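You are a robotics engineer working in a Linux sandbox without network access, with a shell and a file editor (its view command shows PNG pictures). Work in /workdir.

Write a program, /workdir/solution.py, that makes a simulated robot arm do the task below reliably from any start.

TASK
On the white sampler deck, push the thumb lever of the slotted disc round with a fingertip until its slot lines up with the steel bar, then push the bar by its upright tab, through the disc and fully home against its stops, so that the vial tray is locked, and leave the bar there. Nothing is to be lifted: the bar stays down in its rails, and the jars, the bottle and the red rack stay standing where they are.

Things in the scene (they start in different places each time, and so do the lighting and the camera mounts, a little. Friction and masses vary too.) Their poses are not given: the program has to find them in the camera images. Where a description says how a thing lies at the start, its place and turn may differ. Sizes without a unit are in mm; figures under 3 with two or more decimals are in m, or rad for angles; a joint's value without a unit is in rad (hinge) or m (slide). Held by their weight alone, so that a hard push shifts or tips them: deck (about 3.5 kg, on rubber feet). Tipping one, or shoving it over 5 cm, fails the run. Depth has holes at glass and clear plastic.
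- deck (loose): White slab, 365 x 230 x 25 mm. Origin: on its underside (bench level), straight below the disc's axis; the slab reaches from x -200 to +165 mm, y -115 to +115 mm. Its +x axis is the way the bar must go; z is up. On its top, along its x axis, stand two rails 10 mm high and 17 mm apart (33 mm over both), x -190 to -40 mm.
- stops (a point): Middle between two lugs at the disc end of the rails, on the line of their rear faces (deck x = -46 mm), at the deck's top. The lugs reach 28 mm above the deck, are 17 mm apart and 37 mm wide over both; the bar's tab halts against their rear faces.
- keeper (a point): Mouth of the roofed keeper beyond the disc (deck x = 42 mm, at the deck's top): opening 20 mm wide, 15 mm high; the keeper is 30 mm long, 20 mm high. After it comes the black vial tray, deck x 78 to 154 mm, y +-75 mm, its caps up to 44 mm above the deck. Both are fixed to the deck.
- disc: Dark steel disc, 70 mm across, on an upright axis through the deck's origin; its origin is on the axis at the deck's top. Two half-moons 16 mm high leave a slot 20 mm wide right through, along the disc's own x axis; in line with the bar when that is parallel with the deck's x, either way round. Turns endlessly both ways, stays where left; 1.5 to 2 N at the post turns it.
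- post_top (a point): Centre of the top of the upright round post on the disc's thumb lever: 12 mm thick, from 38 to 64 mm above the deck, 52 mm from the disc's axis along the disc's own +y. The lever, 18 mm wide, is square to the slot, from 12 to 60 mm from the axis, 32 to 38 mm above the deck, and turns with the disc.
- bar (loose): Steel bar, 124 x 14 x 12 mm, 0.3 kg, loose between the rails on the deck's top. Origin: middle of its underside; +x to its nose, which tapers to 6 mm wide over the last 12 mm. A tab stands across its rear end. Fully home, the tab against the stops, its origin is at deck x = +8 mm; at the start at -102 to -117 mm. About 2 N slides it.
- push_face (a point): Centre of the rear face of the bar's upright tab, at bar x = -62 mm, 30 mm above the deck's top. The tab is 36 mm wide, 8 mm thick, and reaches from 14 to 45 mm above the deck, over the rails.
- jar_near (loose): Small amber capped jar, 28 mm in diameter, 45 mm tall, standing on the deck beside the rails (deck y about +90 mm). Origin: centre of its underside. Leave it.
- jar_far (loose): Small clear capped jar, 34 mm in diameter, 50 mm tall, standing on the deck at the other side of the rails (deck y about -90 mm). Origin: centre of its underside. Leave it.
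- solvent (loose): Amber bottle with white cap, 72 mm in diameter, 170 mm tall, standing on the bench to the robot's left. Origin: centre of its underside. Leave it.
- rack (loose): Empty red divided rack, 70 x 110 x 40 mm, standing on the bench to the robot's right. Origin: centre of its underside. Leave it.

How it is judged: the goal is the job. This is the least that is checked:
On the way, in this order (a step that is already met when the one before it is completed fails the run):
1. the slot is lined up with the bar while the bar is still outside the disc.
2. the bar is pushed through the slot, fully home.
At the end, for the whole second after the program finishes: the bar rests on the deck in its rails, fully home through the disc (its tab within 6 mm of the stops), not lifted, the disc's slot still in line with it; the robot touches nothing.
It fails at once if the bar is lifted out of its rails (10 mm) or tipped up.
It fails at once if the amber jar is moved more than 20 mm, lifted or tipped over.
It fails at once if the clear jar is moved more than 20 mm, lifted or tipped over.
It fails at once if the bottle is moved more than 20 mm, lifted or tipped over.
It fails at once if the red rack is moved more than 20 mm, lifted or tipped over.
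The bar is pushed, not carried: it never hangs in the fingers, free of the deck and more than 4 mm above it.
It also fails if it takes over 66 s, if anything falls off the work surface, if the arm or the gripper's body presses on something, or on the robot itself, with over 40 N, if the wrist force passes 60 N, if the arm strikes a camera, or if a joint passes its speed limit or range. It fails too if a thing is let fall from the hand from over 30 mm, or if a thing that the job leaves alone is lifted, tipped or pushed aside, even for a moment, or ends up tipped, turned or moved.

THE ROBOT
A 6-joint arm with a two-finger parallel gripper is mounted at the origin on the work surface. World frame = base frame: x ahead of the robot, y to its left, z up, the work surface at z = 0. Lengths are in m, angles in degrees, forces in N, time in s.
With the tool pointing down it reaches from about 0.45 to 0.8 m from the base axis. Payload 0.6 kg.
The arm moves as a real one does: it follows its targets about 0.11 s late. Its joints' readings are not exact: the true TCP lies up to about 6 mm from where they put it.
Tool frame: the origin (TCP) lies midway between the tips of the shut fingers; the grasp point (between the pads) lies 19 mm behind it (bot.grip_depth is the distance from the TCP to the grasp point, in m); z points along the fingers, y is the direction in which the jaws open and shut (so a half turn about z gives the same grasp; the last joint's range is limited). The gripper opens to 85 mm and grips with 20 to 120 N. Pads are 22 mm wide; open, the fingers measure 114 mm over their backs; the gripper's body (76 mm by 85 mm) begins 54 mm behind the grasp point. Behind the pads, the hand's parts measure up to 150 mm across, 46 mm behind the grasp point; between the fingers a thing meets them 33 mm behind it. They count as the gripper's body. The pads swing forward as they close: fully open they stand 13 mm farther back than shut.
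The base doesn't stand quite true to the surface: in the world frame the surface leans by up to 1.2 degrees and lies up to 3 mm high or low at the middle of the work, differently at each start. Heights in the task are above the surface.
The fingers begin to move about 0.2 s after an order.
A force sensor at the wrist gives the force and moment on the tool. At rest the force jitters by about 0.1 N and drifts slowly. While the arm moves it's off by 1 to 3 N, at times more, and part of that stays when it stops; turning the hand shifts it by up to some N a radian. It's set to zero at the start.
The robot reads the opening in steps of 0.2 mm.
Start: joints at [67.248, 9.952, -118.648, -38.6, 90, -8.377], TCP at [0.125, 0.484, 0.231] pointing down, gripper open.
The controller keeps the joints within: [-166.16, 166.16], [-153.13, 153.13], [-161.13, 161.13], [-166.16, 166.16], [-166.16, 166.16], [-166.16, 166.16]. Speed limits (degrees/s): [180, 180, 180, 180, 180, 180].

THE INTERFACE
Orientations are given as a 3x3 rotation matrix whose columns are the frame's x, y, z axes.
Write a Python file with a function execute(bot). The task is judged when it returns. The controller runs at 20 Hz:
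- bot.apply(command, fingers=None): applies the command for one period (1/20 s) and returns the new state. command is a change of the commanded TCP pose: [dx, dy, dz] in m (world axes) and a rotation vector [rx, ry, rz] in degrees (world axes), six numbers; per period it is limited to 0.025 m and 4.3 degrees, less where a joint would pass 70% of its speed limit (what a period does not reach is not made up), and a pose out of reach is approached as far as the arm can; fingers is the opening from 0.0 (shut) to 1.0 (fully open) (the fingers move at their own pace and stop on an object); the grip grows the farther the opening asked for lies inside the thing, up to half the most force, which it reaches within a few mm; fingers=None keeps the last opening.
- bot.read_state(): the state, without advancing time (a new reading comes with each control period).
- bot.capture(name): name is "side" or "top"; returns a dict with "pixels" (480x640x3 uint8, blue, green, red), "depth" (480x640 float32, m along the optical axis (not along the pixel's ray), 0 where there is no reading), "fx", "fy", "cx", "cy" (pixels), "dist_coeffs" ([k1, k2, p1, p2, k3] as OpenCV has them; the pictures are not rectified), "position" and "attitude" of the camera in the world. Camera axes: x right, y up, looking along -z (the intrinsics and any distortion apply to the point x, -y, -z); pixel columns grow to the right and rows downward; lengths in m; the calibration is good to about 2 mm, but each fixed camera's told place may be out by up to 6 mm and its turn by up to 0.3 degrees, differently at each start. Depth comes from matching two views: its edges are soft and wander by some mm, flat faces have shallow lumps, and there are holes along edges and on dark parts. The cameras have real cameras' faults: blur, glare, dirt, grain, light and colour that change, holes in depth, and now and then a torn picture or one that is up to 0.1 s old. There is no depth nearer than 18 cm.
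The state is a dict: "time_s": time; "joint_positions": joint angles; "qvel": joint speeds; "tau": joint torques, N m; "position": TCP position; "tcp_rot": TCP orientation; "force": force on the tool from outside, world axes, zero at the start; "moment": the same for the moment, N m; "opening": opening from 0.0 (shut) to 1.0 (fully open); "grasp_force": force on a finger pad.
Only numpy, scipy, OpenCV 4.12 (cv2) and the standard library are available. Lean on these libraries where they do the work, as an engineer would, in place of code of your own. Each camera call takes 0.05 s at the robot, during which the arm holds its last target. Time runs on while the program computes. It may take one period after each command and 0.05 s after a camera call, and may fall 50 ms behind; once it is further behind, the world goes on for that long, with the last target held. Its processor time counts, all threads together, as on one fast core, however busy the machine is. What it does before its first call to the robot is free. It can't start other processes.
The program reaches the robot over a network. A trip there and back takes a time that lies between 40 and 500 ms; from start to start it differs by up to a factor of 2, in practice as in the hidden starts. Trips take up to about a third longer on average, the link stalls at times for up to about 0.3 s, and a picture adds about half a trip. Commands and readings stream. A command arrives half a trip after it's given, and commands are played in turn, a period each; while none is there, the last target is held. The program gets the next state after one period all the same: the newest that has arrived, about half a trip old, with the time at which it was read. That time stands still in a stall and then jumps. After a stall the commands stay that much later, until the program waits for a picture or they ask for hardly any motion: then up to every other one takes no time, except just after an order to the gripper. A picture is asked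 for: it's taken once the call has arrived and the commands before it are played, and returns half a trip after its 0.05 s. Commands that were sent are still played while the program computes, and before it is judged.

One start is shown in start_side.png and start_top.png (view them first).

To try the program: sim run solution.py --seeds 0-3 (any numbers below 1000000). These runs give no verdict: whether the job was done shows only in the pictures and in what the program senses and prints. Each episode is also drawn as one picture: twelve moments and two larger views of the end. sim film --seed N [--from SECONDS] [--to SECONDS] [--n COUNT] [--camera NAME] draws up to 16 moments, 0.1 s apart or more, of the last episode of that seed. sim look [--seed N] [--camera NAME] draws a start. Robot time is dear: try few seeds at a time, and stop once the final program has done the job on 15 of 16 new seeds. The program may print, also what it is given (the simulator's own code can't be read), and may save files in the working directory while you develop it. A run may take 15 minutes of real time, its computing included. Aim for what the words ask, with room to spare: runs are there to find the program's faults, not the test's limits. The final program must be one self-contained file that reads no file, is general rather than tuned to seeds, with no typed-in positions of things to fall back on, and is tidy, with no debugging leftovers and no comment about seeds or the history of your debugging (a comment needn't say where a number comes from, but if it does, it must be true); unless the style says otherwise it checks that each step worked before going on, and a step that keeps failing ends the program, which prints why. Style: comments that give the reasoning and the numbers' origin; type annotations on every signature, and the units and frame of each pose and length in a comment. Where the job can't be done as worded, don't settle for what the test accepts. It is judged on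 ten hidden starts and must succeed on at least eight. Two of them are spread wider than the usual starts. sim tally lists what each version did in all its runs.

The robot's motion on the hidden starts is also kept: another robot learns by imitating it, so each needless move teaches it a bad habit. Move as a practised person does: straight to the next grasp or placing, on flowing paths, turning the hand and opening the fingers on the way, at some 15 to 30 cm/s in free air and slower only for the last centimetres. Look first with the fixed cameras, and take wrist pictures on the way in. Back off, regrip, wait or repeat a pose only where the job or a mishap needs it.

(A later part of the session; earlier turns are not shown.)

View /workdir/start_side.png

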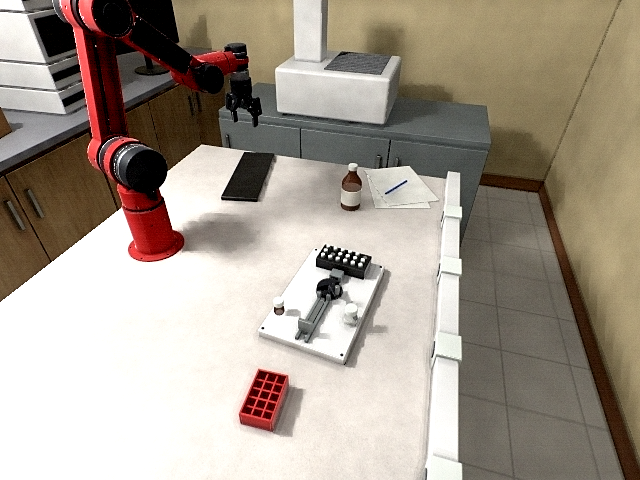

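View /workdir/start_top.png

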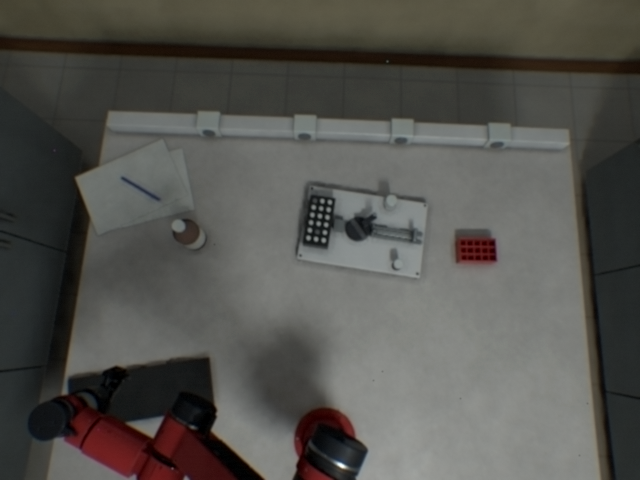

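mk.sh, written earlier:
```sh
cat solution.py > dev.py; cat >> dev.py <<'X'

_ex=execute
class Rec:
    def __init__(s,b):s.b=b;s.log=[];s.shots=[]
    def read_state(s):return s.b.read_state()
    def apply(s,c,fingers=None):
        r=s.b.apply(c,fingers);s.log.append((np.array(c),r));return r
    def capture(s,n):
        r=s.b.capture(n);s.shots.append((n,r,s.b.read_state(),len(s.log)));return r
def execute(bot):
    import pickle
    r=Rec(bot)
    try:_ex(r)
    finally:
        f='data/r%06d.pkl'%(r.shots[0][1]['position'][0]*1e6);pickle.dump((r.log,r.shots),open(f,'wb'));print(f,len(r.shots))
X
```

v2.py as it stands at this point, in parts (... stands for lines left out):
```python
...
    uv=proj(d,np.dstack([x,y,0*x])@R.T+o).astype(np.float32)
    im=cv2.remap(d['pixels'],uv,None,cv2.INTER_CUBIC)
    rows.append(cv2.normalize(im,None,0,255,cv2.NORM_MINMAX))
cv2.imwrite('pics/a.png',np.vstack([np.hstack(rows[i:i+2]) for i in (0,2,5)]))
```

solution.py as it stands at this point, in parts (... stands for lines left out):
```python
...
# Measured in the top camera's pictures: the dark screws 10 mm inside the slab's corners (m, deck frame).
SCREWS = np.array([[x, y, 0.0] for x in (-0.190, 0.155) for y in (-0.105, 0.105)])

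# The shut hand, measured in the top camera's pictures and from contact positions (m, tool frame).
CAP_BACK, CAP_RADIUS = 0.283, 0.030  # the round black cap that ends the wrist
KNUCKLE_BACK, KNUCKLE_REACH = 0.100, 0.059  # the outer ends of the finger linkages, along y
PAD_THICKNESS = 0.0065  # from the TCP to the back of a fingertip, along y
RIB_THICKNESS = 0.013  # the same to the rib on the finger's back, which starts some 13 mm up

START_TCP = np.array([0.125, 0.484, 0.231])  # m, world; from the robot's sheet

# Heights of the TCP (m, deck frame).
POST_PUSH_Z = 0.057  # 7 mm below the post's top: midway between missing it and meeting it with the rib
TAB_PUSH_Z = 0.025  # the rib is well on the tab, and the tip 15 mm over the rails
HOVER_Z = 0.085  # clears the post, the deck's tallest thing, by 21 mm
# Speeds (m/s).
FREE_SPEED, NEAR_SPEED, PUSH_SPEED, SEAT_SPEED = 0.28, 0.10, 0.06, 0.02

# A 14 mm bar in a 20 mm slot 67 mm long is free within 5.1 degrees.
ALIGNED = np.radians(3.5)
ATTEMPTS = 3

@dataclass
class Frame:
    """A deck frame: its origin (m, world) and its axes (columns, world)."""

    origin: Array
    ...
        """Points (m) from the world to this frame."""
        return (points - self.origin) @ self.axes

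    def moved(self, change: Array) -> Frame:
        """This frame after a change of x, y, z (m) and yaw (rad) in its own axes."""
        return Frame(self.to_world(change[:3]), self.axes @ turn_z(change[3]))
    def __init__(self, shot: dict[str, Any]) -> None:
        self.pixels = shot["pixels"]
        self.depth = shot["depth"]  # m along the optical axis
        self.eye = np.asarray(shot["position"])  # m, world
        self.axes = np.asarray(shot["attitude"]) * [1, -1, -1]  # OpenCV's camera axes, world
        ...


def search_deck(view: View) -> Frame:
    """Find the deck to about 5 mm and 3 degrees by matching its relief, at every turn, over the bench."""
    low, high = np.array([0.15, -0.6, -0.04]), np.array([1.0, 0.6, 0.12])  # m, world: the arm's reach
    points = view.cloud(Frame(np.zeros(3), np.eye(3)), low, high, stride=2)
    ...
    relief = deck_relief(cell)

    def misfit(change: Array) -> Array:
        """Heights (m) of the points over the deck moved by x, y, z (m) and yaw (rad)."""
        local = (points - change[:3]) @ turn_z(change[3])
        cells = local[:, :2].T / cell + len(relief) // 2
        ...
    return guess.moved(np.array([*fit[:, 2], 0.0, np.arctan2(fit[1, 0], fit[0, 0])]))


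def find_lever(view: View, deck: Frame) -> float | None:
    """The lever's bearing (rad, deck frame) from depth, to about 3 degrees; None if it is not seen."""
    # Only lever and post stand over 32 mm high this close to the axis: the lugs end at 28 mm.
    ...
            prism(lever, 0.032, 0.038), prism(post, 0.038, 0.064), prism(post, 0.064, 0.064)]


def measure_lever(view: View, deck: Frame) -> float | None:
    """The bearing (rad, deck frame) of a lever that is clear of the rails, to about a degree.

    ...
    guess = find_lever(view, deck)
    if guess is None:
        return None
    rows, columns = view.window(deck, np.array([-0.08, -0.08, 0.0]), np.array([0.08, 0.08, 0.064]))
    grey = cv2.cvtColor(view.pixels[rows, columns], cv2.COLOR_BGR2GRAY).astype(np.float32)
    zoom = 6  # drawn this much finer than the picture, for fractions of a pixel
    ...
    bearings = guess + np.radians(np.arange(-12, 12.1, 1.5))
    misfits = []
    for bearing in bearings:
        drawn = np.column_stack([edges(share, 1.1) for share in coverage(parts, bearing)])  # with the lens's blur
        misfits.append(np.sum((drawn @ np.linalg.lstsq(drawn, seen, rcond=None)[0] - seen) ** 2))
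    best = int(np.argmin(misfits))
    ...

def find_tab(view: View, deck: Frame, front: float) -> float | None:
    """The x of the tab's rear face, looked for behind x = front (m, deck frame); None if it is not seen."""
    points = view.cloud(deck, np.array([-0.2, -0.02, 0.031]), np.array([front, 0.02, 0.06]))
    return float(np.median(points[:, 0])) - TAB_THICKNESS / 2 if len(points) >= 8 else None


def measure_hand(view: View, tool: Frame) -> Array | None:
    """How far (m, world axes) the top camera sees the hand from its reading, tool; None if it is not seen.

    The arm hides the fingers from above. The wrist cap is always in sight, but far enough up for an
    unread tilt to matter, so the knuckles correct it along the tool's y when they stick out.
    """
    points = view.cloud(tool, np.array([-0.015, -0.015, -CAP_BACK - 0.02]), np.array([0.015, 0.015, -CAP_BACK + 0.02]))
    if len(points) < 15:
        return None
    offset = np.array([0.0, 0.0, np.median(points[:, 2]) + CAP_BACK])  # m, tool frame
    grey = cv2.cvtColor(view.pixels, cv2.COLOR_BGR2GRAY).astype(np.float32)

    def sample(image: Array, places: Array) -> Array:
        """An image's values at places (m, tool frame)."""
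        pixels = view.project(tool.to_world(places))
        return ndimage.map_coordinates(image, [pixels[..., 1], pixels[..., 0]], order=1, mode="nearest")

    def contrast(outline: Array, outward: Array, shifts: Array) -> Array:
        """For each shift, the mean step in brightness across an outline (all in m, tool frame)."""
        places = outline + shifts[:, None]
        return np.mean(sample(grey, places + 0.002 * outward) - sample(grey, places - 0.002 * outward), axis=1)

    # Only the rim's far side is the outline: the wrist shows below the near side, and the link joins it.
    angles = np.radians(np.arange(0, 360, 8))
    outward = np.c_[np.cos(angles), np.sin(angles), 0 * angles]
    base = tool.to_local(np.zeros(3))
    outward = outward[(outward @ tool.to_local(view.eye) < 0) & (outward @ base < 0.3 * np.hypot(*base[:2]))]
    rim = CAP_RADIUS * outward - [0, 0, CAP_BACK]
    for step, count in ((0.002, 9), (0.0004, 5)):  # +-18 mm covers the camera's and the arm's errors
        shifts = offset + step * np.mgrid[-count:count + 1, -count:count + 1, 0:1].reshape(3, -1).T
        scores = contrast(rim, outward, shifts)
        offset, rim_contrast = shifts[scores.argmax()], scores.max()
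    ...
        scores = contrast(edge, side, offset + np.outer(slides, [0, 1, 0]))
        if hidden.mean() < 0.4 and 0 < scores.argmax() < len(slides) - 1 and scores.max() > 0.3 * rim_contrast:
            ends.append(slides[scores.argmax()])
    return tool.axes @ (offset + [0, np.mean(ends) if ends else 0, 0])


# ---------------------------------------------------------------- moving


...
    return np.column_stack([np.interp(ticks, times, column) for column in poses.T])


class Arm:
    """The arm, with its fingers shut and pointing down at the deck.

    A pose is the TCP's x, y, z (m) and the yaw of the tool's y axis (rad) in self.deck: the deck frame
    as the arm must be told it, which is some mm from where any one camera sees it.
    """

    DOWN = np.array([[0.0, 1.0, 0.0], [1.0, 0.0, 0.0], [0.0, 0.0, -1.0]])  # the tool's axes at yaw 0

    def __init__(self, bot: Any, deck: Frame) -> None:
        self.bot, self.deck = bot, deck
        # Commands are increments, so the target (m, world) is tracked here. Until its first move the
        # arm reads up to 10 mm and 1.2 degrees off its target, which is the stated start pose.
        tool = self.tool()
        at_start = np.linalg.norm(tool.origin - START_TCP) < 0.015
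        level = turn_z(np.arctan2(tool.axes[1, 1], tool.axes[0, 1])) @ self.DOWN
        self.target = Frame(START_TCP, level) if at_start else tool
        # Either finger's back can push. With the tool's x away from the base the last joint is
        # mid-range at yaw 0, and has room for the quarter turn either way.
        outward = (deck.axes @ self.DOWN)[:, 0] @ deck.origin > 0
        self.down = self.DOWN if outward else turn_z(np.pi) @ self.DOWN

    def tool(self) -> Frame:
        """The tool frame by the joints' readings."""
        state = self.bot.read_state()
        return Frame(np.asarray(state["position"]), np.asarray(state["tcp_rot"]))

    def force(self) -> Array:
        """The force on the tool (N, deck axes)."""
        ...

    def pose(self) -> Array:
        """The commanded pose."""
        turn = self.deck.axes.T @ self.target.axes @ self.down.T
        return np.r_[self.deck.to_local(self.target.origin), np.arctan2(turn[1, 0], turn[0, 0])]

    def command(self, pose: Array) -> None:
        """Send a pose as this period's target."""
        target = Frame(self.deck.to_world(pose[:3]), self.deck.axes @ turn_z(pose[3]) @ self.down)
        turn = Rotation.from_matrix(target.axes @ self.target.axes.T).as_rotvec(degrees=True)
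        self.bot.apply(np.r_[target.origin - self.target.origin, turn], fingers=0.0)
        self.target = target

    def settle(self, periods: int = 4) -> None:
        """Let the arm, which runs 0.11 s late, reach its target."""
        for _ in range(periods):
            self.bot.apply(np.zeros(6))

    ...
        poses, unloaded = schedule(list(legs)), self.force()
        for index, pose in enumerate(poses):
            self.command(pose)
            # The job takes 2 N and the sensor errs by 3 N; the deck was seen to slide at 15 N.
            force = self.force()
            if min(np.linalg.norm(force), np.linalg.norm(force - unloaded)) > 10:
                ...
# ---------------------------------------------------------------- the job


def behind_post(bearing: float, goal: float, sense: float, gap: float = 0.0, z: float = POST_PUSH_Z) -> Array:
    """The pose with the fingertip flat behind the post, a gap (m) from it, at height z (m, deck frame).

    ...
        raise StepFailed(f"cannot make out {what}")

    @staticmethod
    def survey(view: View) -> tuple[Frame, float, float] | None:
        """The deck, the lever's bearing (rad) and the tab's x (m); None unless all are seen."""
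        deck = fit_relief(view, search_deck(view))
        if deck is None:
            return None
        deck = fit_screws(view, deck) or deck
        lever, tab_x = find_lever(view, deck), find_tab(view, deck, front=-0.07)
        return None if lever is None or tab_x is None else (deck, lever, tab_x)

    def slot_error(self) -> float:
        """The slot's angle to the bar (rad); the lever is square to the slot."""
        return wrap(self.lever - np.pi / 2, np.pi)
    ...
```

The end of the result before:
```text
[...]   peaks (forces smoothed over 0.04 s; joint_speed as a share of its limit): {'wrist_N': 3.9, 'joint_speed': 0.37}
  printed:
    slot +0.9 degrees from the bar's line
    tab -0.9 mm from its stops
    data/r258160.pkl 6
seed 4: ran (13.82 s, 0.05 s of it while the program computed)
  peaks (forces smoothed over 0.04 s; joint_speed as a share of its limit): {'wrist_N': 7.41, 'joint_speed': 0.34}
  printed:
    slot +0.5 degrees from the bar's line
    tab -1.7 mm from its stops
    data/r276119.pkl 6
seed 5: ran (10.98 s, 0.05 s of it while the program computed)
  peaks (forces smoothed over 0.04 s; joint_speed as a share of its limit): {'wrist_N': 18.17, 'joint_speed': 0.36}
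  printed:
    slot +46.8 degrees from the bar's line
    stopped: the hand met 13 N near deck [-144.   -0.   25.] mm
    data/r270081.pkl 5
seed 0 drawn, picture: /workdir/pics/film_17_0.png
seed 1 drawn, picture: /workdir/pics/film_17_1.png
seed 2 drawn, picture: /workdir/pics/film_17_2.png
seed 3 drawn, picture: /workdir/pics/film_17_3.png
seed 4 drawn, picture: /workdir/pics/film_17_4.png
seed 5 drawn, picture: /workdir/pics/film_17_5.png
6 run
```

```bash
cd /workdir; cat > t4.py <<'E'
import pickle,sys
src=open('solution.py').read().replace("    return tool.axes @ (offset + [0, np.mean","    print('     cap',(tool.axes@offset)@K.axes*1e3,'con %.0f'%rim_contrast,'ends',np.array(ends)*1e3*np.sign(tool.axes[:,1]@K.axes[:,0]))\n    return tool.axes @ (offset + [0, np.mean")
exec(src)
np.set_printoptions(suppress=True,linewidth=200,precision=1)
rows=[]
for n in sys.argv[1:]:
    log,shots=pickle.load(open(f'data/r{n}.pkl','rb'))
    K,l,t=Job.survey(View(shots[0][1]));sd=fit_relief(View(shots[1][1]),K)
    print(n,K.origin*1e3,'yaw %.0f lever %.1f tab %.1f'%(np.degrees(np.arctan2(K.axes[1,0],K.axes[0,0])),np.degrees(l)%360,t*1e3),'side',K.to_local(sd.origin)*1e3 if sd else None)
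    r=[]
    for i,(c,d,s,k) in enumerate(shots):
        if c!='top':continue
        v=View(d);print('  ',i,'t %.1f'%s['time_s'],K.to_local(s['position'])*1e3,s['force']@K.axes,end='')
        if measure_hand(v,Frame(s['position'],s['tcp_rot'])) is None:print()
        y,x=np.mgrid[130:-130:-1,-215:165:1]*1e-3
        uv=v.project(K.to_world(np.dstack([x,y,0*x+.05]))).astype(np.float32)
        r.append(cv2.normalize(cv2.remap(v.pixels,uv,None,cv2.INTER_CUBIC),None,0,255,cv2.NORM_MINMAX))
    rows.append(np.hstack((r+[0*r[0]]*2)[:5]))
    F=np.array([s['force']@K.axes for _,s in log]);P=np.array([K.to_local(s['position']) for _,s in log]);j=F[:,0].argmin();print('   peak',F[j],P[j]*1e3)
cv2.imwrite('pics/a.png',np.vstack(rows))
E
python3 t4.py 277599 281302 266471 258160 276119 270081; sim film --seed 5 --from 3.5 --to 9 --n 12 --camera side
```

View /workdir/pics/a.png

```text
277599 [604.6  33.5  32.2] yaw 68 lever 216.3 tab -162.2 side [-2.4  6.6 -2.3]
   0 t 0.2 [230.5 616.6 185. ] [-0.2  0.1 -0.3]     cap [ 3.1 -7.2  2.5] con 33 ends []
   2 t 4.4 [-59.   -6.   84.8] [-1.1 -0.5 -0.5]     cap [ 0.4 -4.6  1.7] con 61 ends []
   3 t 6.2 [-22.  -43.9  55.5] [-2.   0.5  0.5]     cap [ 0.4 -4.5  2.1] con 54 ends [-1.7 -0.3]
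   4 t 8.5 [-184.4    5.5   23.2] [-0.5 -0.5 -1. ]     cap [ 0.8 -4.4  4.8] con 57 ends [-0.7  0.7]
   5 t 12.4 [-154.     4.9   83. ] [-0.5 -0.5 -0.1]     cap [ 2.4 -4.4 -0.6] con 58 ends [-0.7  0.7]
   peak [-9.8  1.7  3.3] [-67.9   4.3  23.1]
281302 [470.5 205.8  24.4] yaw 111 lever 161.3 tab -173.4 side [-13.4  -2.6   2. ]
   0 t 0.2 [383.6 229.7 198.4] [-0.1 -0.  -0.1]     cap [-19.8   6.5  -1.2] con 13 ends []
   2 t 3.5 [-64.6 -10.   87.2] [ 0.1 -0.4  0.1]     cap [ 7.3  0.5 -2.7] con 68 ends []
   3 t 5.5 [-28.9  48.8  60. ] [-1.4  0.1 -1.3]     cap [ 7.  -0.4 -4.5] con 55 ends [-1.]
   4 t 7.7 [-201.6    1.3   29.6] [ 0.1  0.1 -0.4]     cap [ 7.2  0.4 -1. ] con 64 ends [0.3 2.5]
   5 t 11.6 [-160.1    0.9   89.5] [0.1 0.4 0.2]     cap [ 9.2  0.4 -6.5] con 64 ends [-0.3  2.3]
   peak [-10.9  -0.3  -2.5] [-75.4   1.1  30.1]
266471 [ 450.8 -102.8   24.3] yaw 71 lever 196.0 tab -169.8 side [ 4.3  4.7 -4.1]
   0 t 0.3 [448.3 498.  192.3] [-0.4 -0.3 -0.5]     cap [ 3.3 -6.2  0.4] con 27 ends [4.8]
   2 t 4.4 [-55.6  13.3  84.1] [-0.3  0.1 -0. ]     cap [ 1.2 -5.5  0.9] con 53 ends []
   3 t 6.5 [-22.9 -42.7  56.1] [-1.9  1.7  0.2]     cap [ 0.7 -5.4  1.3] con 55 ends [-0.5  0.7]
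   4 t 8.8 [-193.6    5.8   24.1] [-0.3 -0.  -0.2]     cap [ 0.  -6.   3.6] con 65 ends [2.8]
   5 t 12.8 [-155.2    6.3   83.8] [-0.4  0.  -0. ]     cap [ 6.  -4.4 -1.4] con 64 ends [1.]
   peak [-7.1  0.2 -1.8] [-68.    6.   24.1]
258160 [575.6 -51.   26.7] yaw 94 lever 126.9 tab -174.6 side [ 5.  -1.5 -6.3]
   0 t 0.2 [558.8 413.4 204.4] [-0.3  0.3 -0.4]     cap [-3.7 -2.2  0.2] con 28 ends [-4.8]
   2 t 4.4 [-50.3  25.   83. ] [-0.6  0.2 -0.2]     cap [-4.6 -0.5  2.3] con 61 ends []
   3 t 5.9 [-17.1  50.3  54.7] [-2.4  1.3 -1.2]     cap [-4.7 -1.2  1.4] con 57 ends [-1.5  0.5]
   4 t 8.3 [-191.8    2.5   23.3] [-0.2  0.3 -0.7]     cap [-4.8 -0.4  5.8] con 54 ends [-1.3  1.3]
   5 t 12.3 [-149.2    2.1   83.2] [-0.5 -0.  -0.6]     cap [-0.8  0.4  0.3] con 60 ends [0.3]
   peak [-4.  -0.3 -1.7] [-60.9   2.   23.9]
276119 [545.5 -45.4  26.4] yaw 70 lever 194.7 tab -172.0 side [1.9 0.8 2.7]
   0 t 0.2 [354.8 576.7 196.7] [ 0.  -0.1 -0.2]     cap [ 0.1 -0.8 -3.7] con 29 ends []
   2 t 4.2 [-56.3  12.8  87.4] [ 0.8 -0.7  0.2]     cap [-3.3  3.3 -4.2] con 55 ends []
   3 t 6.3 [-18.6 -52.   61.3] [-1.   0.1  1.4]     cap [-3.8  3.5 -3.9] con 58 ends [-1.3 -0.5]
   4 t 8.6 [-189.7   -2.7   29.1] [ 0.5  0.  -0.8]     cap [-3.2  3.6 -1.6] con 39 ends [-0.7  0.7]
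   5 t 12.5 [-149.9   -2.8   88.7] [0.6 0.  0.2]     cap [-1.2  4.  -6.3] con 60 ends [-1.   0.3]
   peak [-6.6  1.5  2.4] [-62.9  -3.3  29.2]
270081 [664.4 -53.2  22.4] yaw 80 lever 122.7 tab -174.8 side [1.  0.7 4.2]
   0 t 0.1 [432.6 627.7 194.2] [ 0.  -0.1 -0.2]     cap [-21.5 -18.4  -2.2] con 10 ends [-2.8]
   2 t 4.4 [-49.7  30.1  88.1] [-0.1 -0.9  0.2]     cap [-2.4  0.8 -4. ] con 64 ends []
   3 t 5.9 [-18.7  48.5  61.3] [-0.4 -0.9  0.3]     cap [-2.2  0.8 -1.2] con 58 ends [-1.  2.]
   4 t 8.1 [-195.8    0.5   25.7] [-0.3 -0.5 -0.4]     cap [-2.4  2.   0.9] con 52 ends [-0.   2.3]
   peak [-18.3  -0.5   3.8] [-164.5   -1.9   30.7]
picture: /workdir/pics/part_0_5.png
```

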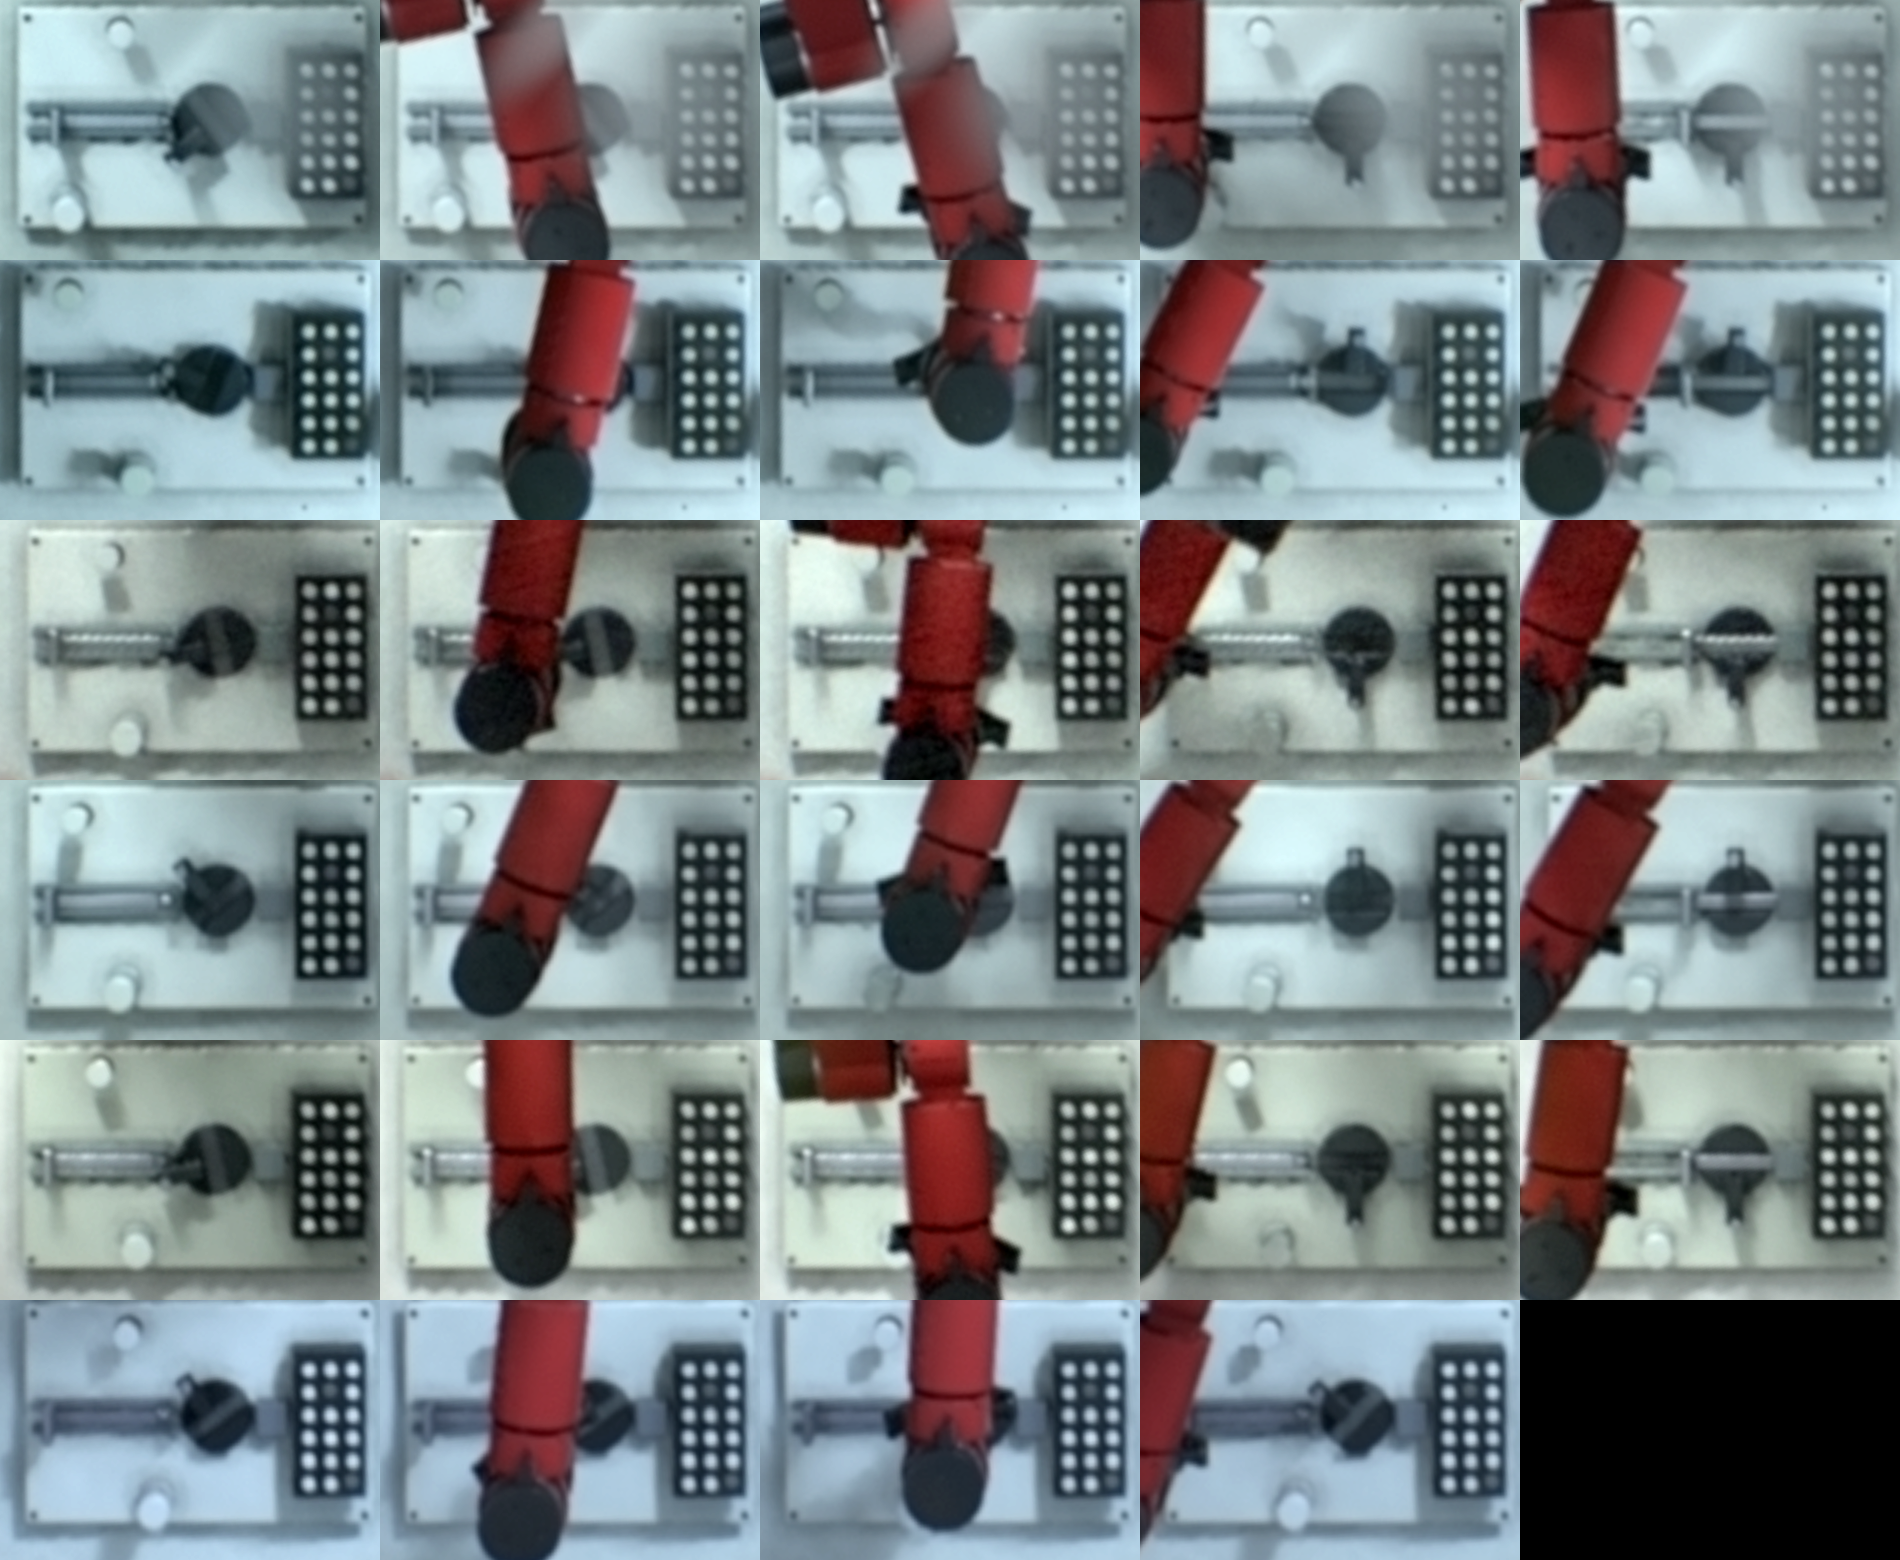

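```bash
cd /workdir; cp solution.py v1_solution.bak; python3 - <<'E'
s=open('solution.py').read()
def rep(a,b):
    global s
    assert s.count(a)==1,a
    s=s.replace(a,b)
def between(a,b,new):
    global s
    i=s.index(a);j=s.index(b,i) if b else len(s)
    s=s[:i]+new+s[j:]
s='''"""Lock the vial tray: turn the slotted disc in line with the bar, then push the bar home.

The slot leaves the post only +-4.5 mm, less than the errors of a camera and of the arm together. So
the top camera measures both the deck and, hovering over it, the hand, and those errors drop out.
Both pushes are made with the flat side of the shut finger pads, and each is checked in a picture.

Lengths are in m and angles in rad. "Deck frame" is the task's, raised to the slab's top: origin on
the disc's axis, x the way the bar goes, z up. A bearing is an angle about that axis, from +x.
"""

'''+s
between('# The shut hand, measured','START_TCP','''# Measured in the top camera's pictures: the round black cap that ends the wrist (m, tool frame).
CAP_CENTRE = np.array([0.0, 0.0, -0.282])
CAP_RADIUS = 0.030

# From the robot's sheet.
PAD_HALF_WIDTH = 0.011  # m, along the tool's x: from the TCP to the face that pushes
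''')
rep("# m, world; from the robot's sheet","# m, world")
between('POST_PUSH_Z =','HOVER_Z =','''POST_PUSH_Z = 0.050  # about midway between the lever (38 mm) and the post's top (64 mm)
TAB_PUSH_Z = 0.025  # low on the tab, so that the bar does not tip, and 15 mm over the rails
''')
between('# A 14 mm bar','ATTEMPTS','''ALIGNED = np.radians(3.5)  # a 14 mm bar in a 20 mm slot 67 mm long is free within 5.1 degrees
HOME = 0.003  # m short of the stops: about twice the scatter of the tab's place in depth
''')
between('def measure_lever','    rows, columns = view.window(deck, np.array([-0.08','''def refine_lever(view: View, deck: Frame, guess: float) -> float | None:
    """Refine the bearing (rad, deck frame) of a lever clear of the rails; None if the picture fits badly.

    The disc is drawn at bearings round the guess and compared with the picture. Each part's shade is
    fitted, so the light does not matter, and edges are compared, so shadows matter little.
    """
''')
rep("        drawn = np.column_stack([edges(share, 1.1) for share in coverage(parts, bearing)])  # with the lens's blur","        # The drawing gets more blur than the picture, to stand for the lens's.\n        drawn = np.column_stack([edges(share, 1.1) for share in coverage(parts, bearing)])")
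rep('''    points = view.cloud(deck, np.array([-0.2, -0.02, 0.031])''','''    # Over 33 mm, the 28 mm lugs stay out in spite of the depth noise.
    points = view.cloud(deck, np.array([-0.2, -0.02, 0.033])''')
rep("if len(points) >= 8 else","if len(points) >= 6 else")
between('def measure_hand','# ---------------------------------------------------------------- moving','''def measure_hand(view: View, tool: Frame) -> Array | None:
    """How far (m, world axes) the camera sees the hand from its read frame, tool; None if it is not seen.

    From above the arm hides the fingers, but the wrist's cap, on the tool's axis, is in plain sight.
    """
    reach = np.array([0.02, 0.02, 0.015])  # m, tool frame
    points = view.cloud(tool, CAP_CENTRE - reach, CAP_CENTRE + reach)
    offset = np.zeros(3)  # m, tool frame
    if len(points) >= 15:  # the pushes have height to spare should the dark cap give no depth
        offset[2] = np.median(points[:, 2]) - CAP_CENTRE[2]

    # Only the rim's far side is an outline: the wrist shows below the near side, and the link joins it.
    angles = np.radians(np.arange(0, 360, 8))
    outward = np.c_[np.cos(angles), np.sin(angles), np.zeros(len(angles))]
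    eye, base = tool.to_local(view.eye), tool.to_local(np.zeros(3))  # m, tool frame
    outward = outward[(outward @ eye < 0) & (outward @ base < 0.3 * np.hypot(*base[:2]))]
    # Pairs of points 2 mm inside and outside the rim (m, tool frame).
    pairs = CAP_CENTRE + np.array([(CAP_RADIUS - 0.002) * outward, (CAP_RADIUS + 0.002) * outward])
    grey = cv2.cvtColor(view.pixels, cv2.COLOR_BGR2GRAY).astype(np.float32)
    for step, count in ((0.002, 9), (0.0004, 5)):  # +-18 mm covers the camera's and the arm's errors
        shifts = offset + step * np.mgrid[-count:count + 1, -count:count + 1, 0:1].reshape(3, -1).T
        pixels = view.project(tool.to_world(pairs[:, None] + shifts[:, None]))
        inside, outside = ndimage.map_coordinates(grey, [pixels[..., 1], pixels[..., 0]], order=1)
        # The root keeps a few bright spots from outvoting the rest of the rim.
        best = np.sqrt((outside - inside).clip(0)).sum(1).argmax()
        offset, contrast = shifts[best], (outside - inside)[best]
    return tool.axes @ offset if np.mean(contrast > 4) > 0.75 else None  # grey levels, above the grain


''')
between('class Arm:','    def tool(self)','''class Arm:
    """The arm, with its fingers shut and pointing down at the deck.

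    A pose is the TCP's x, y, z (m) and the hand's yaw (rad) in self.deck: the deck frame as the arm must
    be told it, which is some mm from where a camera sees it. At yaw 0 the pads' sides face along x.
    """

    def __init__(self, bot: Any, deck: Frame, planned: Array) -> None:
        """Take the arm as it stands; the planned poses decide which side of the pads will push."""
        self.bot, self.deck = bot, deck
        # Commands are increments, so the target (m, world) is tracked here. Until its first move the
        # arm reads up to 10 mm and 1.2 degrees off its target, which is the stated start pose.
        tool = self.tool()
        at_start = np.linalg.norm(tool.origin - START_TCP) < 0.015
        self.target = Frame(START_TCP, turn_z(tool.yaw()) @ POINTING_DOWN) if at_start else tool

        # The last joint turns by the base's swing less the hand's turn. The hand is alike after a half
        # turn, so take as many half turns as centre that joint's travel in its range.
        places = deck.to_world(planned[:, :3])  # m, world
        swings = np.arctan2(places[:, 1], places[:, 0]) - np.arctan2(tool.origin[1], tool.origin[0])
        turns = deck.yaw() + planned[:, 3] - tool.yaw()
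        last_joint = np.radians(bot.read_state()["joint_positions"][5]) + swings - turns
        flip = np.pi * round((last_joint.min() + last_joint.max()) / 2 / np.pi)
        self.at_zero_yaw = turn_z(flip) @ POINTING_DOWN  # the tool's axes, deck frame
        self.yaw = tool.yaw() - deck.yaw() - flip

''')
rep('START_TCP = np.array([0.125, 0.484, 0.231])  # m, world\n','START_TCP = np.array([0.125, 0.484, 0.231])  # m, world\nPOINTING_DOWN = np.diag([1.0, -1.0, -1.0])  # the tool\'s axes\n')
rep('''    """A deck frame: its origin''','''    """A frame: its origin''')
rep('''    def moved(self''','''    def yaw(self) -> float:
        """The direction (rad, world) of the frame's x axis, seen from above."""
        return float(np.arctan2(self.axes[1, 0], self.axes[0, 0]))

    def moved(self''')
between('        turn = self.deck.axes.T @','\n    def command','        return np.r_[self.deck.to_local(self.target.origin), self.yaw]\n')
rep("@ self.down)","@ self.at_zero_yaw)")
rep("        self.target = target\n","        self.target, self.yaw = target, pose[3]\n")
rep("def settle(self, periods: int = 4)","def settle(self)");rep("range(periods)","range(3)")
rep("the deck was seen to slide at 15 N","the deck was seen to slide at 13 to 19 N")
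between('def behind_post',None,'''def behind_post(bearing: float, goal: float, sense: float, gap: float = 0.0) -> Array:
    """The pose (deck frame) with the fingertip square behind the post, a gap (m) from it.

    The post is at a bearing on its way to the goal (both rad); sense is +1 for anticlockwise, else -1.
    """
    place = turn_z(bearing) @ [POST_ORBIT, -sense * (POST_RADIUS + PAD_HALF_WIDTH + gap), POST_PUSH_Z]
    return np.r_[place, bearing - goal]


def behind_tab(tab_x: float, gap: float) -> Array:
    """The pose with the fingertip a gap behind a tab whose rear face is at tab_x (m, deck frame)."""
    return np.array([tab_x - PAD_HALF_WIDTH - gap, 0.0, TAB_PUSH_Z, 0.0])


def shifted(pose: Array, dx: float = 0.0, z: float | None = None) -> Array:
    """The pose moved by dx along the bar and, if given, to the height z (m, deck frame)."""
    return np.array([pose[0] + dx, pose[1], pose[2] if z is None else z, pose[3]])


class Job:
    """The steps of the job, and what is known of the scene."""

    def __init__(self, bot: Any) -> None:
        """Survey the scene while the arm is still out of the way."""
        self.bot = bot
        # The deck as the top camera sees it; the lever's bearing (rad) and the tab's x (m) in its frame.
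        self.deck, self.lever, self.tab_x = self.look("the deck with its lever and bar", survey)
        # The two cameras err independently, so until the hand is measured their mean is the better aim.
        side = fit_relief(View(bot.capture("side")), self.deck) or self.deck
        aim = Frame((self.deck.origin + side.origin) / 2, self.deck.axes)
        goal, sense = self.short_way()
        planned = [behind_post(self.lever, goal, sense), behind_post(goal, goal, sense), behind_tab(self.tab_x, 0)]
        self.arm = Arm(bot, aim, np.array(planned))

    def look(self, what: str, measure: Callable[[View], T | None]) -> T:
        """Measure something in a top picture, taking another if the picture is at fault."""
        for _ in range(5):
            result = measure(View(self.bot.capture("top")))
            if result is not None:
                return result
        raise StepFailed(f"cannot make out {what}")

    def slot_error(self) -> float:
        """The slot's angle to the bar (rad); the lever is square to the slot."""
        return wrap(self.lever - np.pi / 2, np.pi)

    def short_way(self) -> tuple[float, float]:
        """The nearer bearing (rad, deck frame) that lines the slot up, and the sense of the turn to it."""
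        return self.lever - self.slot_error(), -np.copysign(1.0, self.slot_error())

    def register_hand(self) -> None:
        """See hand and deck with one camera, so that its error and the arm's drop out of the aim."""
        self.arm.settle()
        try:
            offset = self.look("the hand", lambda view: measure_hand(view, self.arm.tool()))  # m, world axes
            self.arm.deck = Frame(self.deck.origin - offset, self.deck.axes)
        except StepFailed as failure:
            print(f"{failure}: keeping the present aim, as the slot is checked afterwards")

    def relocate_deck(self) -> None:
        """Follow the deck, which a hard contact may have shifted."""
        deck = self.look("the deck", lambda view: fit_deck(view, self.deck))
        self.arm.deck = Frame(self.arm.deck.origin + deck.origin - self.deck.origin, deck.axes)
        self.deck = deck

    def read_lever(self) -> float:
        """The lever's bearing (rad, deck frame): from colour, or failing that from several depth pictures."""
        rough = []
        for _ in range(5):
            view = View(self.bot.capture("top"))
            guess = find_lever(view, self.deck)
            if guess is not None:
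                fine = refine_lever(view, self.deck, guess)
                if fine is not None:
                    return fine
                rough.append(guess)
        if not rough:
            raise StepFailed("cannot make out the lever")
        return float(np.median(np.unwrap(rough)))

    def read_tab(self) -> float:
        """The x of the tab's rear face (m, deck frame), once the lever is off the rails."""
        return self.look("the bar's tab", lambda view: find_tab(view, self.deck, front=-0.03))

    def fly_in(self, hover: Array) -> None:
        """Swing round the base to a pose (deck frame), staying high until past the 170 mm bottle."""
        arm = self.arm
        start = arm.pose()
        via = shifted((start + hover) / 2, z=start[2])
        # The straight line may cut inside the arm's reach, so the curve is drawn out towards 0.5 m.
        middle = arm.deck.to_world(via[:3])  # m, world
        middle[:2] *= max(1.0, 0.5 / np.hypot(*middle[:2]))
        via[:3] = arm.deck.to_local(middle)
        arm.follow((curve(start, via, shifted(hover, z=start[2]), hover), FREE_SPEED))

    def hop_to(self, hover: Array) -> None:
        """Rise past the 45 mm tab and arch over to a pose (deck frame)."""
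        here = self.arm.pose()
        clear = shifted(here, z=0.055)
        arch = curve(clear, shifted(here, z=0.11), shifted(hover, z=0.11), hover)
        self.arm.follow((curve(here, clear), FREE_SPEED), (arch, FREE_SPEED))

    def turn_disc(self, travel: Callable[[Array], None], trim: float) -> None:
        """Travel to the post and push it round to its goal plus trim (rad), the hand turning with it."""
        arm = self.arm
        goal, sense = self.short_way()
        entry = behind_post(self.lever, goal, sense, gap=0.014)  # the post's place may be some 5 mm out
        travel(shifted(entry, z=HOVER_Z))
        self.register_hand()
        arc = np.array([behind_post(bearing, goal, sense) for bearing in np.linspace(self.lever, goal + trim, 100)])
        arm.follow((curve(arm.pose(), entry, entry, arc[0]), NEAR_SPEED), (arc, PUSH_SPEED))
        arm.settle()

    def lift_clear(self) -> None:
        """Rise above the post, easing 10 mm away from its side."""
        here = self.arm.pose()
        away = shifted(here, dx=np.copysign(0.01, here[0]))
        self.arm.follow((curve(here, away, shifted(away, z=HOVER_Z)), NEAR_SPEED))

    def go_behind_tab(self) -> None:
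        """Draw back from the post, arch over the 45 mm tab and come down behind it."""
        here, entry = self.arm.pose(), behind_tab(self.tab_x, gap=0.010)
        above = shifted(entry, z=0.055)
        arch = curve(here, shifted(here, dx=-0.04), shifted(entry, z=0.09), above)
        self.arm.follow((arch, FREE_SPEED), (curve(above, entry), NEAR_SPEED))

    def line_up_slot(self) -> None:
        """Turn the disc, and check it from behind the tab, where the arm no longer hides it."""
        trim = 0.0  # rad
        for attempt in range(ATTEMPTS):
            blocked = False
            try:
                self.turn_disc(self.hop_to if attempt else self.fly_in, trim)
            except Blocked as mishap:
                print(f"turning the disc: {mishap}")
                blocked = True
            if blocked or self.arm.pose()[0] > 0:  # the post may stand between the finger and the tab
                self.lift_clear()
            self.go_behind_tab()
            if blocked:
                self.relocate_deck()
            self.lever = self.read_lever()
            error = self.slot_error()
            print(f"slot {np.degrees(error):+.1f} degrees from the bar's line")
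            if abs(error) < ALIGNED:
                return
            if not blocked and abs(error) < np.radians(12):  # a near miss is an error of aim, and would repeat
                trim -= error
        raise StepFailed(f"the slot is not in line after {ATTEMPTS} pushes")

    def push_bar(self) -> None:
        """Push the bar home, and check it once the hand has drawn back out of the camera's way."""
        arm = self.arm
        for attempt in range(1, ATTEMPTS + 1):
            # Force readings come too late to stop on, so the push ends by position. The arm yields 1 mm
            # to some 2 N: 1.5 mm too far seats the tab without shifting the deck.
            near, home = behind_tab(TAB_HOME_X, gap=0.005), behind_tab(TAB_HOME_X, gap=-0.0015 * attempt)
            blocked = False
            try:
                arm.follow((curve(arm.pose(), near), PUSH_SPEED), (curve(near, home), SEAT_SPEED))
                arm.settle()
            except Blocked as mishap:
                print(f"pushing the bar: {mishap}")
                blocked = True
            here = arm.pose()
            clear = shifted(here, dx=-0.09, z=HOVER_Z)
            arm.follow((curve(here, shifted(here, dx=-0.04), clear), FREE_SPEED))
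            if blocked:
                self.relocate_deck()
            self.tab_x = self.read_tab()
            if TAB_HOME_X - self.tab_x > HOME:  # one picture's depth is too noisy to go back for
                self.tab_x = float(np.mean([self.read_tab() for _ in range(3)]))
            print(f"tab seen {(TAB_HOME_X - self.tab_x) * 1000:+.1f} mm from its stops")
            if TAB_HOME_X - self.tab_x <= HOME:
                return
            if attempt < ATTEMPTS:
                entry = behind_tab(self.tab_x, gap=0.010)
                arm.follow((curve(arm.pose(), shifted(entry, dx=-0.03), entry), FREE_SPEED))
        raise StepFailed(f"the bar is not home after {ATTEMPTS} pushes")


def execute(bot: Any) -> None:
    """Line the slot up with the bar, then push the bar home."""
    cv2.setNumThreads(1)  # every thread's time is charged
    try:
        job = Job(bot)
        job.line_up_slot()
        job.push_bar()
        print("the tray is locked")
    except StepFailed as failure:
        print(f"stopped: {failure}")
''')
rep('def find_lever(','''def fit_deck(view: View, guess: Frame) -> Frame | None:
    """The deck's pose near a guess: from depth, then from the screws if they show; None if it is not there."""
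    deck = fit_relief(view, guess)
    return None if deck is None else fit_screws(view, deck) or deck


def find_lever(''')
rep('def measure_hand(','''def survey(view: View) -> tuple[Frame, float, float] | None:
    """The deck, and in its frame the lever's bearing (rad) and the tab's x (m); None unless all are seen."""
    deck = fit_deck(view, search_deck(view))
    if deck is None:
        return None
    lever, tab_x = find_lever(view, deck), find_tab(view, deck, front=-0.07)  # the lever reaches -60 mm
    return None if lever is None or tab_x is None else (deck, lever, tab_x)


def measure_hand(''')
rep("Find the deck to about 5 mm and 3","Find the deck to about 10 mm and 3")
open('solution.py','w').write(s)
E
cat > t4.py <<'E'
import pickle,sys,re
from solution import *
np.set_printoptions(suppress=True,linewidth=200,precision=1)
rows=[]
for n in re.findall(r'data/r\d+.pkl',open(sys.argv[1]).read()):
    log,shots=pickle.load(open(n,'rb'))
    v=View(shots[0][1]);K,l,t=survey(v)
    s=shots[2][2];off=measure_hand(View(shots[2][1]),Frame(s['position'],s['tcp_rot']))
    print(n,K.origin*1e3,'yaw %.0f lever %.1f tab %.1f'%(np.degrees(K.yaw()),np.degrees(l)%360,t*1e3),'screws',fit_screws(v,K) is not None,'off',off@K.axes*1e3)
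    r=[]
    for i,(c,d,s,k) in enumerate(shots):
        if c!='top':continue
        v=View(d);y,x=np.mgrid[120:-170:-1.2,-215:165:1.2]*1e-3
        uv=v.project(K.to_world(np.dstack([x,y,0*x+.04]))).astype(np.float32)
        r.append(cv2.normalize(cv2.remap(v.pixels,uv,None,cv2.INTER_CUBIC),None,0,255,cv2.NORM_MINMAX))
    rows.append(np.hstack([r[0],r[-2],r[-1]]))
    F=np.array([s['force']@K.axes for _,s in log]);P=np.array([K.to_local(s['position']+off) for _,s in log]);j=F[:,0].argmin();Q=np.array([s['joint_positions'] for _,s in log])
    e=fit_screws(v,K);a=shots[3][3]
    print('   peak',F[j],P[j]*1e3,'turn max %.1f'%np.linalg.norm(F[:a],axis=1).max(),'J6',Q[:,5].min().round(),Q[:,5].max().round(),'J3',Q[:,2].min().round(),'deck moved',K.to_local(e.origin)[:2]*1e3 if e else None)
if len(rows)%2:rows.append(0*rows[0])
cv2.imwrite('pics/a.png',np.vstack([np.hstack(rows[i:i+2]) for i in range(0,len(rows),2)]))
E
sh mk.sh; sim run dev.py --seeds 1,5,6,7,8,9 | tee o.txt; python3 t4.py o.txt
```

View /workdir/pics/a.png

```text
seed 1: ran (12.34 s, 0.06 s of it while the program computed)
  peaks (forces smoothed over 0.04 s; joint_speed as a share of its limit): {'wrist_N': 6.69, 'joint_speed': 0.38}
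  printed:
    slot +0.2 degrees from the bar's line
    tab seen +1.1 mm from its stops
    the tray is locked
    data/r281302.pkl 5
seed 5: ran (12.79 s, 0.05 s of it while the program computed)
  peaks (forces smoothed over 0.04 s; joint_speed as a share of its limit): {'wrist_N': 3.57, 'joint_speed': 0.36}
  printed:
    slot +1.3 degrees from the bar's line
    tab seen +0.8 mm from its stops
    the tray is locked
    data/r270081.pkl 5
seed 6: ran (12.87 s, 0.06 s of it while the program computed)
  peaks (forces smoothed over 0.04 s; joint_speed as a share of its limit): {'wrist_N': 3.16, 'joint_speed': 0.3}
  printed:
    slot -2.6 degrees from the bar's line
    tab seen +1.0 mm from its stops
    the tray is locked
    data/r315316.pkl 5
seed 7: ran (13.38 s, 0.06 s of it while the program computed)
  peaks (forces smoothed over 0.04 s; joint_speed as a share of its limit): {'wrist_N': 3.83, 'joint_speed': 0.38}
  printed:
    slot +1.0 degrees from the bar's line
    tab seen -3.0 mm from its stops
    the tray is locked
    data/r244377.pkl 5
seed 8: ran (13.35 s, 0.05 s of it while the program computed)
  peaks (forces smoothed over 0.04 s; joint_speed as a share of its limit): {'wrist_N': 2.82, 'joint_speed': 0.31}
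  printed:
    slot -1.5 degrees from the bar's line
    tab seen +2.1 mm from its stops
    the tray is locked
    data/r300660.pkl 5
seed 9: ran (13.2 s, 0.05 s of it while the program computed)
  peaks (forces smoothed over 0.04 s; joint_speed as a share of its limit): {'wrist_N': 2.91, 'joint_speed': 0.32}
  printed:
    slot -3.0 degrees from the bar's line
    tab seen +0.5 mm from its stops
    the tray is locked
    data/r287642.pkl 5
seed 1 drawn, picture: /workdir/pics/film_23_1.png
seed 5 drawn, picture: /workdir/pics/film_23_5.png
seed 6 drawn, picture: /workdir/pics/film_23_6.png
seed 7 drawn, picture: /workdir/pics/film_23_7.png
seed 8 drawn, picture: /workdir/pics/film_23_8.png
seed 9 drawn, picture: /workdir/pics/film_23_9.png
6 run
data/r281302.pkl [470.5 205.8  24.4] yaw 111 lever 161.3 tab -173.0 screws True off [ 7.6 -0.  -2.6]
   peak [-5.6  0.1 -2.2] [-65.4   0.4  25.4] turn max 3.4 J6 -9.0 81.0 J3 -136.0 deck moved [0.  0.1]
data/r270081.pkl [664.4 -53.2  22.4] yaw 80 lever 122.7 tab -175.2 screws True off [-2.3  1.4 -2.1]
   peak [-3.9  1.4  0.1] [-26.7  49.1  49.8] turn max 4.2 J6 -8.0 87.0 J3 -130.0 deck moved None
data/r315316.pkl [470.3 -18.6  26.2] yaw 84 lever 241.0 tab -169.6 screws True off [-2.5  0.5 -1.5]
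   peak [-3.6 -0.7 -1.3] [-21.3 -50.9  50.9] turn max 3.9 J6 -8.0 109.0 J3 -134.0 deck moved [-0.1  0. ]
data/r244377.pkl [593.1  77.1  29.8] yaw 78 lever 156.4 tab -165.3 screws True off [-2.9  1.3  0.4]
   peak [-4.4  1.7  0.9] [-40.3  38.5  50. ] turn max 4.8 J6 -8.0 102.0 J3 -128.0 deck moved None
data/r300660.pkl [573.4  74.   19.9] yaw 103 lever 220.7 tab -174.3 screws True off [-5.3 -2.4 -3.3]
   peak [-2.  -1.6 -0.6] [-64.2   0.4  25.4] turn max 3.5 J6 -8.0 122.0 J3 -126.0 deck moved [-0.1 -0.2]
data/r287642.pkl [613.4 -13.   25.7] yaw 103 lever 204.0 tab -164.8 screws True off [-1.3 -5.8  0.9]
   peak [-2.1  1.4  0.2] [-28.6 -46.7  50.5] turn max 3.8 J6 -125.0 -8.0 J3 -128.0 deck moved [ 0.1 -0.1]
```

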